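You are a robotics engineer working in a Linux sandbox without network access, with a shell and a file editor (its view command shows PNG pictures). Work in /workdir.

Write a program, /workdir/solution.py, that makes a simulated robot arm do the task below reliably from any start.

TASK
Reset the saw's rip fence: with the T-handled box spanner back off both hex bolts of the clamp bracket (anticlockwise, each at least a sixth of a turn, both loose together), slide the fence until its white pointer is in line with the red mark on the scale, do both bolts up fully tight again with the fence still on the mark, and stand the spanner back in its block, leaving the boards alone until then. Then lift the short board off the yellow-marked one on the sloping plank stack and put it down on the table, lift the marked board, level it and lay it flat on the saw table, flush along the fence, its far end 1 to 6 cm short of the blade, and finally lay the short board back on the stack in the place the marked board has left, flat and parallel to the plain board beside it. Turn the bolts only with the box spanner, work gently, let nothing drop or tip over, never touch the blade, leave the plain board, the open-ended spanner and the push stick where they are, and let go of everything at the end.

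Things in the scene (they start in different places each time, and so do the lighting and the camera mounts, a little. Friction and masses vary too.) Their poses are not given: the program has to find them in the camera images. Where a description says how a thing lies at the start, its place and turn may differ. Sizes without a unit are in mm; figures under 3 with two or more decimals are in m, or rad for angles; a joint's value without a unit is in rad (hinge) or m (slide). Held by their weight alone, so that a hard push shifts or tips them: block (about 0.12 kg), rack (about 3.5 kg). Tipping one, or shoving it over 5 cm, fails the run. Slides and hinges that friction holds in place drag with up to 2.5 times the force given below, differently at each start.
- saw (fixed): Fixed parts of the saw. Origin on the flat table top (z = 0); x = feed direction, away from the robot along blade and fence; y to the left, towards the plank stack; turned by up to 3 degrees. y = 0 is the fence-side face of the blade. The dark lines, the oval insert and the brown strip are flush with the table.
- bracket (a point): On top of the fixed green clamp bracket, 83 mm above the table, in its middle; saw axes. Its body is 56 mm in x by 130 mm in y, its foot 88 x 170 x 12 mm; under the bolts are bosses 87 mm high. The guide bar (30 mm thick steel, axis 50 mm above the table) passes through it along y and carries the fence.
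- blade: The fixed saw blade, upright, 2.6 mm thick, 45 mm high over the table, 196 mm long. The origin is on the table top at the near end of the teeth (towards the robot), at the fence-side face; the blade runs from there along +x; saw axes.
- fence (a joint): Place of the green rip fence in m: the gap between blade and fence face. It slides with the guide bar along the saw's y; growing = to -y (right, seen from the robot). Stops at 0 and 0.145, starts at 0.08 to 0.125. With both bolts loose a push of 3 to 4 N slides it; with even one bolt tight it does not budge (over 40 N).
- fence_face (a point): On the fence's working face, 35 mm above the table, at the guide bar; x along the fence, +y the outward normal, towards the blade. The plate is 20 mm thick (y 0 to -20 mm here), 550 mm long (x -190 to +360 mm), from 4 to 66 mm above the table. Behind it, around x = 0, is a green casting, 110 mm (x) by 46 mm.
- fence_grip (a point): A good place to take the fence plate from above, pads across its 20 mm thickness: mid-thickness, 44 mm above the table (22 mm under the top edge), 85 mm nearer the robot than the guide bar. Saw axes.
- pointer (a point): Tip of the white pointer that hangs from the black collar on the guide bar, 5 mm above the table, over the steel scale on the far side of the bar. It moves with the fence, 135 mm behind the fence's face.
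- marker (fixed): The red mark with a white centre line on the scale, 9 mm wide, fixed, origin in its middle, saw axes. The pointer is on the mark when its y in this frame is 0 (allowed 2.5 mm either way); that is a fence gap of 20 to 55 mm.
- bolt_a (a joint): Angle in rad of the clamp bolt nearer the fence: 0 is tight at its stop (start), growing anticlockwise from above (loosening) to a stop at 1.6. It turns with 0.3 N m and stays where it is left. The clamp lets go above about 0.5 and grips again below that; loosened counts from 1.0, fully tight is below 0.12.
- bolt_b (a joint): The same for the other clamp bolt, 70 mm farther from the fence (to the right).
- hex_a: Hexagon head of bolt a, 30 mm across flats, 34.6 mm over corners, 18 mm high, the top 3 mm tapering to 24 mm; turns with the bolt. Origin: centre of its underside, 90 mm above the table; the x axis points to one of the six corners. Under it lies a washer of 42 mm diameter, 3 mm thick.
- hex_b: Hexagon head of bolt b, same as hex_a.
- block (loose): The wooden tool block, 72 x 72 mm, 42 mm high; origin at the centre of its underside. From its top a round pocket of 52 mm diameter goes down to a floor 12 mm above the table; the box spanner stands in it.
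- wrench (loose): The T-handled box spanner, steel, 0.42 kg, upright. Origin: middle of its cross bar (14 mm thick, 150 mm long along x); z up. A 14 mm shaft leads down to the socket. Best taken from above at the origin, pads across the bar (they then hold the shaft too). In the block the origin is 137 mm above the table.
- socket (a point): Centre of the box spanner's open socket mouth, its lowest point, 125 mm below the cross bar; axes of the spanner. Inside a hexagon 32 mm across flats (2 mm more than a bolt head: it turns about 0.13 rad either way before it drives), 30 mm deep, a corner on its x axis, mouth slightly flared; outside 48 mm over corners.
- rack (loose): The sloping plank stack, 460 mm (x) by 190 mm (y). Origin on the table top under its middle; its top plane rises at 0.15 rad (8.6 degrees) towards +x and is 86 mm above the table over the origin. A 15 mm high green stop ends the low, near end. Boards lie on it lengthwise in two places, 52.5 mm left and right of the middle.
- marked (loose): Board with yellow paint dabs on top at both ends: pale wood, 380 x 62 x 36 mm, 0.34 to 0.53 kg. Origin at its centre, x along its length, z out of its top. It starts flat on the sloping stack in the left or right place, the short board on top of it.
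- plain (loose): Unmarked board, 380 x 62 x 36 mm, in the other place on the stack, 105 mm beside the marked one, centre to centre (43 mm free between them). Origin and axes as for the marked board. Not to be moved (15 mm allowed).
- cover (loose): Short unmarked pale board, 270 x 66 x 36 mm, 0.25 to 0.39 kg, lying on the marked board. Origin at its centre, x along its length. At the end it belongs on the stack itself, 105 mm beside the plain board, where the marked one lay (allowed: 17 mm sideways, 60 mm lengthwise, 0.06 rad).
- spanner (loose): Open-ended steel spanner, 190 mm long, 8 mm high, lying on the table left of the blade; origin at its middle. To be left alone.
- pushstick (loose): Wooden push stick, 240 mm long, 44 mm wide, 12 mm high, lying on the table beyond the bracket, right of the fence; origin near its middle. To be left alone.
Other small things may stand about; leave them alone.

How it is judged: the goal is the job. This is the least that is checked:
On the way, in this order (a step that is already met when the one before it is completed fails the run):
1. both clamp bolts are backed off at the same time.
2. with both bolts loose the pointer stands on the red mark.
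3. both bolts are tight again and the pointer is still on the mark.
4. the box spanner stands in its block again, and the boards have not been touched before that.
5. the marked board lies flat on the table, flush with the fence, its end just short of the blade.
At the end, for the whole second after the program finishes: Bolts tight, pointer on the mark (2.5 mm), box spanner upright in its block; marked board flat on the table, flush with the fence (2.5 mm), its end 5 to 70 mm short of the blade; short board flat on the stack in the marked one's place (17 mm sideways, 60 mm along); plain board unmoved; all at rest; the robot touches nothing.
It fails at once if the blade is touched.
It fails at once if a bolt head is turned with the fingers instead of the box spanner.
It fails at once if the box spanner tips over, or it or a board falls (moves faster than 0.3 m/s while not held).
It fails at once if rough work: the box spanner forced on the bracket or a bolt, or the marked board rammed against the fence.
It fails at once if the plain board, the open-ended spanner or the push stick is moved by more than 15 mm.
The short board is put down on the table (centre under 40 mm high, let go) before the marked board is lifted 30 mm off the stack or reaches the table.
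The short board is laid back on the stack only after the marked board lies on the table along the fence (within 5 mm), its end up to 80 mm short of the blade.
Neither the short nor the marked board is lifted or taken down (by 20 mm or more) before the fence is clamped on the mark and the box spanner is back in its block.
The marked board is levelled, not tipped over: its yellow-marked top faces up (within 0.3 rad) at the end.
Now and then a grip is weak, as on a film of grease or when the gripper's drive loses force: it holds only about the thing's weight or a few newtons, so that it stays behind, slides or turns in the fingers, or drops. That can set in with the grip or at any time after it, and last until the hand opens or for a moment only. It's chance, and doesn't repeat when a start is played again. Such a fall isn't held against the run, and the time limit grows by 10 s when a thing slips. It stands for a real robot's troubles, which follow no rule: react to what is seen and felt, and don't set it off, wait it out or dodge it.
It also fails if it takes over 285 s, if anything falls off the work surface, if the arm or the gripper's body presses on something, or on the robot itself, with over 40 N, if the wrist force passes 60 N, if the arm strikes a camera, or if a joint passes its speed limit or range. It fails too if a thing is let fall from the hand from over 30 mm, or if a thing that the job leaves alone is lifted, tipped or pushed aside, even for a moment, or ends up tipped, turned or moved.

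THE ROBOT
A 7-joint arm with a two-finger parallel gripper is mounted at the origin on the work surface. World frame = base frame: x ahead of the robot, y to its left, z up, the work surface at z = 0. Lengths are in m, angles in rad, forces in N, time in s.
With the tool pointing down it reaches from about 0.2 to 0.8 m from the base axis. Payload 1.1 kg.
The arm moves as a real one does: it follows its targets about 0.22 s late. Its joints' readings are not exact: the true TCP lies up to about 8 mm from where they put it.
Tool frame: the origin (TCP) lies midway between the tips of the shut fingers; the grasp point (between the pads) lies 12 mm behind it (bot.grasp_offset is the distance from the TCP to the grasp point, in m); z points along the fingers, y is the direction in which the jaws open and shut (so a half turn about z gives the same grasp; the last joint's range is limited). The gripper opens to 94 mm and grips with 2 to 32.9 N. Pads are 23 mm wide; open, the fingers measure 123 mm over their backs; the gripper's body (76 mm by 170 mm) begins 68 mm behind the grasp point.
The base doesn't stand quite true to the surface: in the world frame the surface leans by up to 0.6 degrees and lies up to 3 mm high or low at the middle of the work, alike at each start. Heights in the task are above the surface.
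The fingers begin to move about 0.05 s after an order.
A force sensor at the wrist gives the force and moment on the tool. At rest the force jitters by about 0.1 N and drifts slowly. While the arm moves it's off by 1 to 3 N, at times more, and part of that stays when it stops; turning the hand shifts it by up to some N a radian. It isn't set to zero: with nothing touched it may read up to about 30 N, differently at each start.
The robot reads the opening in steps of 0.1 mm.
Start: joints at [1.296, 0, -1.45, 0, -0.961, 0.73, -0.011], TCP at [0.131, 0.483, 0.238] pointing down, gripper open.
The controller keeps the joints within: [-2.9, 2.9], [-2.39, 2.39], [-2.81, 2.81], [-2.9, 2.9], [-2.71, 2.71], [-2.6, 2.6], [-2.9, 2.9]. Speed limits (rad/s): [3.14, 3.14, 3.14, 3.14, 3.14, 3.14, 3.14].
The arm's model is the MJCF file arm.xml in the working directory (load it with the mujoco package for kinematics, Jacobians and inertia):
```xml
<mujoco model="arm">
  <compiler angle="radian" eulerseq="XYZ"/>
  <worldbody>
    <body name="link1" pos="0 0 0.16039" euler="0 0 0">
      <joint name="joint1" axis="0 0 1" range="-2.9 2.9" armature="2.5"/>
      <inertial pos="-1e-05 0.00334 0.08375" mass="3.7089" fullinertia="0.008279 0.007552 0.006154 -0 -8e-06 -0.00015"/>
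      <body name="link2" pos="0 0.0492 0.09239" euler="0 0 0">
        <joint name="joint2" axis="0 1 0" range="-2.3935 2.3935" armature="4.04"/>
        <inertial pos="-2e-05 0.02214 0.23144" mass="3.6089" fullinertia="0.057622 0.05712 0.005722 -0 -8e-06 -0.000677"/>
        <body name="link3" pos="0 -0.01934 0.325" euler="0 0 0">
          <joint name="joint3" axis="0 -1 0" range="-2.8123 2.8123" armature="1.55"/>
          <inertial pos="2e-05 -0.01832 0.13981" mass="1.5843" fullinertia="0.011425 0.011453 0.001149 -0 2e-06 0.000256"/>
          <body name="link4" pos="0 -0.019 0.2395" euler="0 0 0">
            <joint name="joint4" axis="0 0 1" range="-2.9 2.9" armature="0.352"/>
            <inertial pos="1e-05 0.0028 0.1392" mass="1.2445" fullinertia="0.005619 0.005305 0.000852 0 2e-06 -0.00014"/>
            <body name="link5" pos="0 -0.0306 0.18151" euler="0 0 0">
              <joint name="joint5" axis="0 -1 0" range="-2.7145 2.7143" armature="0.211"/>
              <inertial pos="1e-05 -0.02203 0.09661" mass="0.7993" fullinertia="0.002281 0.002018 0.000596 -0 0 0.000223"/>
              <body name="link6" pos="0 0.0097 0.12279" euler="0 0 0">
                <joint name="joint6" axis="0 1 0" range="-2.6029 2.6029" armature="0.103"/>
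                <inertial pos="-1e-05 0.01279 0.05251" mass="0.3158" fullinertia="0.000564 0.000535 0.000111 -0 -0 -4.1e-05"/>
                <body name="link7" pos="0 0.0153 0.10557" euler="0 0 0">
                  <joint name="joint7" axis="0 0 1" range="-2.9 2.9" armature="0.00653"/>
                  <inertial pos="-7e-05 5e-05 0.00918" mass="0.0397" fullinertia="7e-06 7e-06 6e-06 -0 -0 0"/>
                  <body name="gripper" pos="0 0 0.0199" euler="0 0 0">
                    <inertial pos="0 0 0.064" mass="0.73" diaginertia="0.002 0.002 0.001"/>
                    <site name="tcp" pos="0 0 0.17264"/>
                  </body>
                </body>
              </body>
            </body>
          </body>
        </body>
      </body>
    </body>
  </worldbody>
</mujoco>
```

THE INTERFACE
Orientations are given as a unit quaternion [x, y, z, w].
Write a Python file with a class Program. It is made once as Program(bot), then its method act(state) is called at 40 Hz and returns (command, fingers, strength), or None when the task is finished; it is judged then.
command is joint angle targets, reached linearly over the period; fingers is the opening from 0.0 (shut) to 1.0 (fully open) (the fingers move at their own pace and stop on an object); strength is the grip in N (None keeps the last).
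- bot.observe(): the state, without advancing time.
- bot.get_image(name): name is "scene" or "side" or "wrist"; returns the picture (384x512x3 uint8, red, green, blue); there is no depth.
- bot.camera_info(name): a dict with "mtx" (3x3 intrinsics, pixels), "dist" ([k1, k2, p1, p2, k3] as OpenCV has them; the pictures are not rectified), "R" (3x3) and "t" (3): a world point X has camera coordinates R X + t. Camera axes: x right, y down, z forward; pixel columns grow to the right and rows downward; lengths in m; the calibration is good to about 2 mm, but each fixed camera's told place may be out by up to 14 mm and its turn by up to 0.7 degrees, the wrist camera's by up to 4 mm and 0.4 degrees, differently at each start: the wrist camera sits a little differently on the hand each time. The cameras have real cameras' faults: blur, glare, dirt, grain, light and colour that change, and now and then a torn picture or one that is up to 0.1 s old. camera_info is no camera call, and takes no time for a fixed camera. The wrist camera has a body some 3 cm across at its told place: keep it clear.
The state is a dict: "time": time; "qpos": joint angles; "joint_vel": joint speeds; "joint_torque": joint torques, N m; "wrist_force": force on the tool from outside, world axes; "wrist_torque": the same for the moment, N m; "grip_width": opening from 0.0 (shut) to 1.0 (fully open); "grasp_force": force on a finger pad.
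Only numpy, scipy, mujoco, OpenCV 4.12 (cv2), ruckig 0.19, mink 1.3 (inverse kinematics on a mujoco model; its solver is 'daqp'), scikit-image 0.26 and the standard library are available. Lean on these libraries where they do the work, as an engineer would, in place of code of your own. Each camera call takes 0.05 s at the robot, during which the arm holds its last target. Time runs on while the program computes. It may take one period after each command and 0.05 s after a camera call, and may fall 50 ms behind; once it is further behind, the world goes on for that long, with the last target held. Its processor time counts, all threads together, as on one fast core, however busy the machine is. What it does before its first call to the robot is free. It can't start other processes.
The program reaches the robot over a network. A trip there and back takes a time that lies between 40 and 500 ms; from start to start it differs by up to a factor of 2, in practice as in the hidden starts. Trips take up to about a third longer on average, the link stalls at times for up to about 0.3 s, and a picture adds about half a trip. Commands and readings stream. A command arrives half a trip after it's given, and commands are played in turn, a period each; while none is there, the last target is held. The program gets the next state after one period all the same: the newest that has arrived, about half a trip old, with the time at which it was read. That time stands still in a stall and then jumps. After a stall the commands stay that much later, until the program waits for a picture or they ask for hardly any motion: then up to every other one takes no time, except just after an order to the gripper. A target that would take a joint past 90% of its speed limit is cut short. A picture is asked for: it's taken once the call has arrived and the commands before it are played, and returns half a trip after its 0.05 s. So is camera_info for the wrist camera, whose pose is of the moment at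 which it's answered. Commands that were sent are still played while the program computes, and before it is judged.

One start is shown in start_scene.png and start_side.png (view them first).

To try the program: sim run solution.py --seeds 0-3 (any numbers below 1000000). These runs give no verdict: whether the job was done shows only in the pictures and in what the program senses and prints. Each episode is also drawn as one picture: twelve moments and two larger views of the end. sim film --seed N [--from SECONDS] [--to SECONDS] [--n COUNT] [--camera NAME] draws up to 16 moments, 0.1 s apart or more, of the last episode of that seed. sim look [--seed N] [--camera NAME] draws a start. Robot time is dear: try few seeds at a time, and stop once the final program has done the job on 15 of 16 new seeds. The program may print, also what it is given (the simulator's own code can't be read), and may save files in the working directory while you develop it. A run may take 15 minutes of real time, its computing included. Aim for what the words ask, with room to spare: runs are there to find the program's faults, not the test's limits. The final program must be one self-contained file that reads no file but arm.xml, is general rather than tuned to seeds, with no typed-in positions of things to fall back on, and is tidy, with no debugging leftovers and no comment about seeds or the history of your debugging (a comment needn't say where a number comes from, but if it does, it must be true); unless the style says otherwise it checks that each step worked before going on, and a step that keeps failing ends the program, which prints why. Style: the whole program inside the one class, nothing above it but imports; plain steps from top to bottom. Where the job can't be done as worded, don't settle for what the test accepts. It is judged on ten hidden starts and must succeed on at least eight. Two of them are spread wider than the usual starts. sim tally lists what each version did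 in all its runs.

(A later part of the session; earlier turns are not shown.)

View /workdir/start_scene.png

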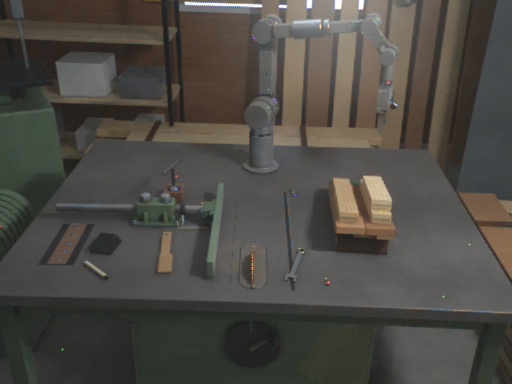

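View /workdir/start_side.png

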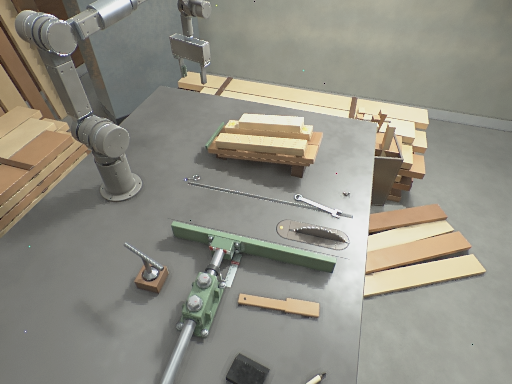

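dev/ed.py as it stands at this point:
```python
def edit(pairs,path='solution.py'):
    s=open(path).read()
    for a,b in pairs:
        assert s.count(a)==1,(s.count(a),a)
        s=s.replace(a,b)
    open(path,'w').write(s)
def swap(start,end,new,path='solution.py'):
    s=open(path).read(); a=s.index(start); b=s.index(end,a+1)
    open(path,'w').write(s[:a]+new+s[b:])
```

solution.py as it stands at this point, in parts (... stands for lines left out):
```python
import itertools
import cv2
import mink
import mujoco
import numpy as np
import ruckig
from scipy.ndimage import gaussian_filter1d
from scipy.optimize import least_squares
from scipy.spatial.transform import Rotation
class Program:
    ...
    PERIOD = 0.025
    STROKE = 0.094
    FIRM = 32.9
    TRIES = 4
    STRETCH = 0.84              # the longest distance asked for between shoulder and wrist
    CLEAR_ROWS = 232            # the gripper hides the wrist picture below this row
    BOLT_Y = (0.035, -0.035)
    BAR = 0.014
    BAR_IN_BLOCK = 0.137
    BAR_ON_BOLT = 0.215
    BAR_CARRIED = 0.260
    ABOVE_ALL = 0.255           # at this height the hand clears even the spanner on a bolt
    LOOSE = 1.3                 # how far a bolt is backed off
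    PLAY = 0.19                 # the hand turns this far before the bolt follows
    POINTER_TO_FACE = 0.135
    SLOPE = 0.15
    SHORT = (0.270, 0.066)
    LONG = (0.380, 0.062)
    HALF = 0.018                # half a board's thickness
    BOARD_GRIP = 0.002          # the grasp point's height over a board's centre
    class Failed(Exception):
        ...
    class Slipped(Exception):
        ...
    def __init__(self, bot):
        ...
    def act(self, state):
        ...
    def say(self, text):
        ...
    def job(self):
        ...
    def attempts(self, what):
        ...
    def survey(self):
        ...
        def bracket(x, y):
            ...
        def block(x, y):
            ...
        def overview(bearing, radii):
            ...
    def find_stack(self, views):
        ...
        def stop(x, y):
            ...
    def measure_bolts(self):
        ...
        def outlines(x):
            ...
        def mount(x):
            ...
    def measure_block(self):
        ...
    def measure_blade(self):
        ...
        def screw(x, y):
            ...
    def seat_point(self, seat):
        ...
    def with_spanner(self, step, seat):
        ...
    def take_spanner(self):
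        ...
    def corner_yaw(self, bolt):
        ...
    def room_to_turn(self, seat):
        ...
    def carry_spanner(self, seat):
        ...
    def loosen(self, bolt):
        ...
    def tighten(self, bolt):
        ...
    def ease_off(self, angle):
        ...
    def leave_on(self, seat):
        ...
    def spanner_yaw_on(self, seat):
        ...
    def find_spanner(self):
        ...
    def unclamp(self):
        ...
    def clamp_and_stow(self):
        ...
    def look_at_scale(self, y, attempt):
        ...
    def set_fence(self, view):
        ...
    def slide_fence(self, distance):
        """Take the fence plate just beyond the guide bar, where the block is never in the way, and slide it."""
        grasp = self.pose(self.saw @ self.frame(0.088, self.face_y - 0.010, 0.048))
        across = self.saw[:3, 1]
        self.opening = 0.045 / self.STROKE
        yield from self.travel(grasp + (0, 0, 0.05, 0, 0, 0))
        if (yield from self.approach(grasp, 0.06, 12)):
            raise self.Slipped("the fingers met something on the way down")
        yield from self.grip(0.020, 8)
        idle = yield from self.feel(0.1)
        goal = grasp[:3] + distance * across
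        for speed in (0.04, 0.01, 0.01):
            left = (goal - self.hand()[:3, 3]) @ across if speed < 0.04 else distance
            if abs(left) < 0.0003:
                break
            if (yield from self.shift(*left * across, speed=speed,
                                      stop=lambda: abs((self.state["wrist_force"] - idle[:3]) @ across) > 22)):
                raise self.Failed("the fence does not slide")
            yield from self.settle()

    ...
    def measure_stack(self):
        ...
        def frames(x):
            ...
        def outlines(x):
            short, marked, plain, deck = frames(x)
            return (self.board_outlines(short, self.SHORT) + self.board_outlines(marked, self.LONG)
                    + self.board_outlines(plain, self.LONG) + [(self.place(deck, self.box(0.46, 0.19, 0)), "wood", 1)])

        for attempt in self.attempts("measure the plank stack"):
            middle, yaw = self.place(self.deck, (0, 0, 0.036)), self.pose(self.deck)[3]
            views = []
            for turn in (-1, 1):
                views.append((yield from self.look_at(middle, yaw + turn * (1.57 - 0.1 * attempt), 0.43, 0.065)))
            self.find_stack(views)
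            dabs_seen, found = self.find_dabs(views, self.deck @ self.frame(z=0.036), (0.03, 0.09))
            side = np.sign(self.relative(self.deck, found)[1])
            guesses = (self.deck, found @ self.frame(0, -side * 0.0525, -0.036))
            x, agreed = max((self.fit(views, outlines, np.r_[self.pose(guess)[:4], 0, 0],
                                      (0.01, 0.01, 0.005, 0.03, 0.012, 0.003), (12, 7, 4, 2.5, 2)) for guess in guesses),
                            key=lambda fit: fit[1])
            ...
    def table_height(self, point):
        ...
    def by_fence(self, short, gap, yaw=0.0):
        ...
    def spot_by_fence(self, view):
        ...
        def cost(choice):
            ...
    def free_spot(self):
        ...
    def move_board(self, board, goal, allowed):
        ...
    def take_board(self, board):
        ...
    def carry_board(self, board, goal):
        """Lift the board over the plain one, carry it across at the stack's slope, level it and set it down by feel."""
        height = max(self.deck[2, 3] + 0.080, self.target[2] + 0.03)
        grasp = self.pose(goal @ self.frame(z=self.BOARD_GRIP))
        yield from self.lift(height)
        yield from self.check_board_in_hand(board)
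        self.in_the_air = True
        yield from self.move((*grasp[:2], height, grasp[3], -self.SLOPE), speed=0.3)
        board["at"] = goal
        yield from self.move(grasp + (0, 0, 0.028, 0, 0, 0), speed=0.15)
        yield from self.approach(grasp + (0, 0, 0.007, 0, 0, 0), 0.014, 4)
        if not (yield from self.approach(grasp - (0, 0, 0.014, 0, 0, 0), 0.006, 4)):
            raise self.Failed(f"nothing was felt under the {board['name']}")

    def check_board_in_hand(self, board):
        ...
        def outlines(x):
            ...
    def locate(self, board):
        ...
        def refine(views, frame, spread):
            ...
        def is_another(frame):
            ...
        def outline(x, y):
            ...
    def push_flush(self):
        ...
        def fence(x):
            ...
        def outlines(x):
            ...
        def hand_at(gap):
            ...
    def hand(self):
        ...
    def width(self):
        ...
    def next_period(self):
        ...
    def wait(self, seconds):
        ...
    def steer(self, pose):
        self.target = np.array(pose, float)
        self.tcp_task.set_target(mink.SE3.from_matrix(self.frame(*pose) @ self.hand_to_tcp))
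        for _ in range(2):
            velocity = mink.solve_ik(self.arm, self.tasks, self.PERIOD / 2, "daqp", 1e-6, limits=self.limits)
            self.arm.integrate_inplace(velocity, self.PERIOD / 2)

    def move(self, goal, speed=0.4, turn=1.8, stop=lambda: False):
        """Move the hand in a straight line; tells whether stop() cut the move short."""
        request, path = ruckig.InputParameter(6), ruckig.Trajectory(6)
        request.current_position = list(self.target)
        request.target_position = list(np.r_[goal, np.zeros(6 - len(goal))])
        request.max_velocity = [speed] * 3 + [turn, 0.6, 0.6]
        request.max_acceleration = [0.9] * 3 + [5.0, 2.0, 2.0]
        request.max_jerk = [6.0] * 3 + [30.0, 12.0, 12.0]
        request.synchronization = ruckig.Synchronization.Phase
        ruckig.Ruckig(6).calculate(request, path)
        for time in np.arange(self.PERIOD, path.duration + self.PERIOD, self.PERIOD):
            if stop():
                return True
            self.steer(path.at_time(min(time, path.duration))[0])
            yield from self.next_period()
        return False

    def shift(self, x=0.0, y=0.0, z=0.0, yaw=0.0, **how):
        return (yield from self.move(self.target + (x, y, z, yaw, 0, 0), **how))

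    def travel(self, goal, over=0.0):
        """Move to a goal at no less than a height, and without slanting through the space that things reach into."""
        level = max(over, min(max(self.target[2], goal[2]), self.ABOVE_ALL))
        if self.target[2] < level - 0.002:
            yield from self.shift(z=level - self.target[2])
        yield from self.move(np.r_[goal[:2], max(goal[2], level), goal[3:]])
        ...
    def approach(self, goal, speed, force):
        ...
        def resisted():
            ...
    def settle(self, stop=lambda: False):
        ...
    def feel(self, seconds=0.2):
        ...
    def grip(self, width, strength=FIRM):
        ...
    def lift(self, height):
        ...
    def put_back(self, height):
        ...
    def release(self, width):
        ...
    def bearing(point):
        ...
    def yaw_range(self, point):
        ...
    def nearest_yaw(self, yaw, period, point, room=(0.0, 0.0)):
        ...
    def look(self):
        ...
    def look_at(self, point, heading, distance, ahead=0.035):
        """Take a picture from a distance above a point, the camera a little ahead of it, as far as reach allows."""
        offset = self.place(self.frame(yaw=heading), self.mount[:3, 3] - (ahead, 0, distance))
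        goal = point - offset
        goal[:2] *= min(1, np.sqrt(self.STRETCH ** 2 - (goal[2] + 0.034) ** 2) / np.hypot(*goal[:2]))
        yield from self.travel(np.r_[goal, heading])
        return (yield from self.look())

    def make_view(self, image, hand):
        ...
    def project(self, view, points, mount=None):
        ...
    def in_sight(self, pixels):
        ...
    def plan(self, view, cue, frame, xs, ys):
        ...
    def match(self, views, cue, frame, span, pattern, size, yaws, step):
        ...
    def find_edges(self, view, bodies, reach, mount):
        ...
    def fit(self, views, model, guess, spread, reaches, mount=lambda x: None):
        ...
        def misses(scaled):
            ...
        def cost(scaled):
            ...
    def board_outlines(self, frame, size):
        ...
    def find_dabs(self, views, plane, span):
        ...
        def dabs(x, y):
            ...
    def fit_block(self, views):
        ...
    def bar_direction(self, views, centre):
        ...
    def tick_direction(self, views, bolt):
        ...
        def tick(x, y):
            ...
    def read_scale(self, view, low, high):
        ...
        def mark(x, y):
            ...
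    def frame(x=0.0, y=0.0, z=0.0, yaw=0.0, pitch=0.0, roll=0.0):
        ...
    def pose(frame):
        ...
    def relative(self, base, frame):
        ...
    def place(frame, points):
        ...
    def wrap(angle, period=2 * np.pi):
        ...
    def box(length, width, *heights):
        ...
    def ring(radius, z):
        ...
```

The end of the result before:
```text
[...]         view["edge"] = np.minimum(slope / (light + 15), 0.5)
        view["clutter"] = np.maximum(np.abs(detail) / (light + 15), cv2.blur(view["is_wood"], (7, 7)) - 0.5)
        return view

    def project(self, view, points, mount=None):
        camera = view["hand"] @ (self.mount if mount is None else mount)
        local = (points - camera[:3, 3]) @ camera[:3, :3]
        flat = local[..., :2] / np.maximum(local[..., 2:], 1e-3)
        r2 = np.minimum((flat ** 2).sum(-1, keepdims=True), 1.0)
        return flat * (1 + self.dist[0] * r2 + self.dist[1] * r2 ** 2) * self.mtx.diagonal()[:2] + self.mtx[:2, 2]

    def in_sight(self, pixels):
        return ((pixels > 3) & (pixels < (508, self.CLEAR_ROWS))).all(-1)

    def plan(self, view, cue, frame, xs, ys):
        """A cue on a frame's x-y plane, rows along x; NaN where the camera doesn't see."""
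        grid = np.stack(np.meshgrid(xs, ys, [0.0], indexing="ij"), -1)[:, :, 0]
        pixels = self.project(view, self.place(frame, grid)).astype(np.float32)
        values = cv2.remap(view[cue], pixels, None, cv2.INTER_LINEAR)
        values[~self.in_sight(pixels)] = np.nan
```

```bash
cd /workdir; python - <<'E'
import sys; sys.path.insert(0,'dev')
from ed import *
swap("    def move(self","    def shift(",'''    def move(self, goal, speed=0.4, turn=1.8, stop=lambda: False):
        """Move the hand in a straight line; tells whether stop() cut the move short."""
        start = self.target
        way = np.r_[goal, np.zeros(6 - len(goal))] - start
        sizes = np.abs([np.linalg.norm(way[:3]), way[3], np.linalg.norm(way[4:])])
        if sizes.max() < 1e-5:
            return False
        request, progress = ruckig.InputParameter(1), ruckig.Trajectory(1)
        request.current_position, request.target_position = [0.0], [1.0]
        request.max_velocity = [1 / max(sizes / (speed, turn, 0.6))]
        request.max_acceleration = [1 / max(sizes / (0.9, 5.0, 2.0))]
        request.max_jerk = [1 / max(sizes / (6.0, 30.0, 12.0))]
        ruckig.Ruckig(1).calculate(request, progress)
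        for time in np.arange(self.PERIOD, progress.duration + self.PERIOD, self.PERIOD):
            if stop():
                return True
            self.steer(start + way * progress.at_time(min(time, progress.duration))[0][0])
            yield from self.next_period()
        return False

''')
edit([
("0.006, 4)):\n            raise self.Failed(f\"nothing","0.006, 4)) and not self.weak:\n            raise self.Failed(f\"nothing"),
("where the block is never in the way, and slide it","on the side away from the block, and slide it"),
("        goal[:2] *= min(1, np.sqrt(self.STRETCH ** 2 - (goal[2] + 0.034) ** 2) / np.hypot(*goal[:2]))",
 "        wrist_over_shoulder = goal[2] + 0.034\n        goal[:2] *= min(1, np.sqrt(self.STRETCH ** 2 - wrist_over_shoulder ** 2) / np.hypot(*goal[:2]))"),
('''            x, agreed = max((self.fit(views, outlines, np.r_[self.pose(guess)[:4], 0, 0],
                                      (0.01, 0.01, 0.005, 0.03, 0.012, 0.003), (12, 7, 4, 2.5, 2)) for guess in guesses),
                            key=lambda fit: fit[1])''','''            fits = [self.fit(views, outlines, np.r_[self.pose(guess)[:4], 0, 0],
                             (0.01, 0.01, 0.005, 0.03, 0.012, 0.003), (12, 7, 4, 2.5, 2)) for guess in guesses]
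            x, agreed = max(fits, key=lambda fit: fit[1])'''),
])
import ruckig,numpy as np
rng=np.random.default_rng(0); bad=0
for i in range(200000):
    s=10**rng.uniform(-5,0.7,3)*(rng.random(3)<0.6)
    if s.max()<1e-5: continue
    r,p=ruckig.InputParameter(1),ruckig.Trajectory(1); r.current_position,r.target_position=[0.0],[1.0]
    r.max_velocity=[1/max(s/(10**rng.uniform(-2.3,-0.3),rng.choice([.11,.8,1.8]),0.6))]; r.max_acceleration=[1/max(s/(.9,5,2))]; r.max_jerk=[1/max(s/(6,30,12))]
    try: ruckig.Ruckig(1).calculate(r,p); assert abs(p.at_time(p.duration)[0][0]-1)<1e-6
    except Exception: bad+=1
print('ruckig failures',bad)
import glob,pickle
for f in sorted(glob.glob('log/e_*')):
    tr=pickle.load(open(f,'rb'))['tr']; o=tr[:,21]>1
    steady=np.convolve(~o,np.ones(25),'full')[:len(o)]==0
    k=steady&(tr[:,20]>0.2); print(f,sorted({(int(t)) for t in tr[k,0]}),tr[k,20].max().round(1) if k.any() else '')
E
sim run solution.py --seeds 100-103
```

```text
seed 100: ran (212.72 s, 2.06 s of it while the program computed)
  peaks (forces smoothed over 0.04 s; joint_speed as a share of its limit): {'wrist_N': 16.69, 'joint_speed': 0.77}
  printed:
     39.9 s  bolt a backed off with 0.30 N m
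     49.9 s  bolt b backed off with 0.30 N m
     55.1 s  bolt a stands at 1.30 rad
     55.1 s  pointer -77.0 mm from the mark
     66.8 s  pointer +0.5 mm from the mark
     76.7 s  the box spanner slipped: the grip weakened
     86.6 s  bolt b done up with 0.53 N m
     99.1 s  bolt a done up with 0.76 N m
    114.4 s  bolts at [ 0.02 -0.04] rad, pointer +0.3 mm from the mark
    143.1 s  the short board is down, 2 mm from its place
    153.4 s  the marked board slipped: it has slid in the fingers
    180.3 s  the marked board is down, 1 mm from its place
    191.3 s  the marked board lies -0.8 mm from the fence, 37 mm from the blade
    211.4 s  the short board is down, 1 mm from its place
    211.4 s  done
seed 101: ran (188.17 s, 1.66 s of it while the program computed)
  peaks (forces smoothed over 0.04 s; joint_speed as a share of its limit): {'wrist_N': 14.84, 'joint_speed': 0.78}
  printed:
     39.5 s  bolt a backed off with 0.27 N m
     49.7 s  bolt b backed off with 0.34 N m
     55.5 s  bolt a stands at 1.30 rad
     55.5 s  pointer -81.0 mm from the mark
     67.3 s  pointer +1.0 mm from the mark
     79.5 s  bolt b done up with 0.78 N m
     92.4 s  bolt a done up with 0.71 N m
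    107.0 s  bolts at [0.02 0.  ] rad, pointer +0.8 mm from the mark
    134.5 s  the short board is down, 0 mm from its place
    156.8 s  the marked board is down, 1 mm from its place
    167.6 s  the marked board lies -0.8 mm from the fence, 35 mm from the blade
    186.8 s  the short board is down, 1 mm from its place
    186.8 s  done
seed 102: ran (186.53 s, 1.98 s of it while the program computed)
  peaks (forces smoothed over 0.04 s; joint_speed as a share of its limit): {'wrist_N': 15.83, 'joint_speed': 0.79}
  printed:
     39.3 s  bolt a backed off with 0.29 N m
     49.0 s  bolt b backed off with 0.30 N m
     53.9 s  bolt a stands at 1.26 rad
     53.9 s  pointer -86.0 mm from the mark
     65.7 s  pointer +0.8 mm from the mark
     77.3 s  bolt b done up with 0.63 N m
     89.7 s  bolt a done up with 0.76 N m
    104.8 s  bolts at [0. 0.] rad, pointer +0.5 mm from the mark
    133.1 s  the short board is down, 1 mm from its place
    155.2 s  the marked board is down, 1 mm from its place
    165.8 s  the marked board lies -1.7 mm from the fence, 34 mm from the blade
    185.2 s  the short board is down, 1 mm from its place
    185.2 s  done
seed 103: ran (187.19 s, 1.85 s of it while the program computed)
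  peaks (forces smoothed over 0.04 s; joint_speed as a share of its limit): {'wrist_N': 15.5, 'joint_speed': 0.8}
  printed:
     39.6 s  bolt a backed off with 0.31 N m
     49.7 s  bolt b backed off with 0.30 N m
     54.9 s  bolt a stands at 1.26 rad
     54.9 s  pointer -60.3 mm from the mark
     66.2 s  pointer +0.3 mm from the mark
     78.1 s  bolt b done up with 0.84 N m
     90.2 s  bolt a done up with 0.79 N m
    104.9 s  bolts at [ 0.02 -0.02] rad, pointer +0.3 mm from the mark
    133.0 s  the short board is down, 2 mm from its place
    154.9 s  the marked board is down, 1 mm from its place
    165.8 s  the marked board lies -0.4 mm from the fence, 35 mm from the blade
    185.9 s  the short board is down, 1 mm from its place
    185.9 s  done
seed 100 drawn, picture: /workdir/pics/film_42_100.png
seed 101 drawn, picture: /workdir/pics/film_42_101.png
seed 102 drawn, picture: /workdir/pics/film_42_102.png
seed 103 drawn, picture: /workdir/pics/film_42_103.png
4 run
Traceback (most recent call last):
  File "<stdin>", line 35, in <module>
ImportError: libstdc++.so.6: cannot open shared object file: No such file or directory
```

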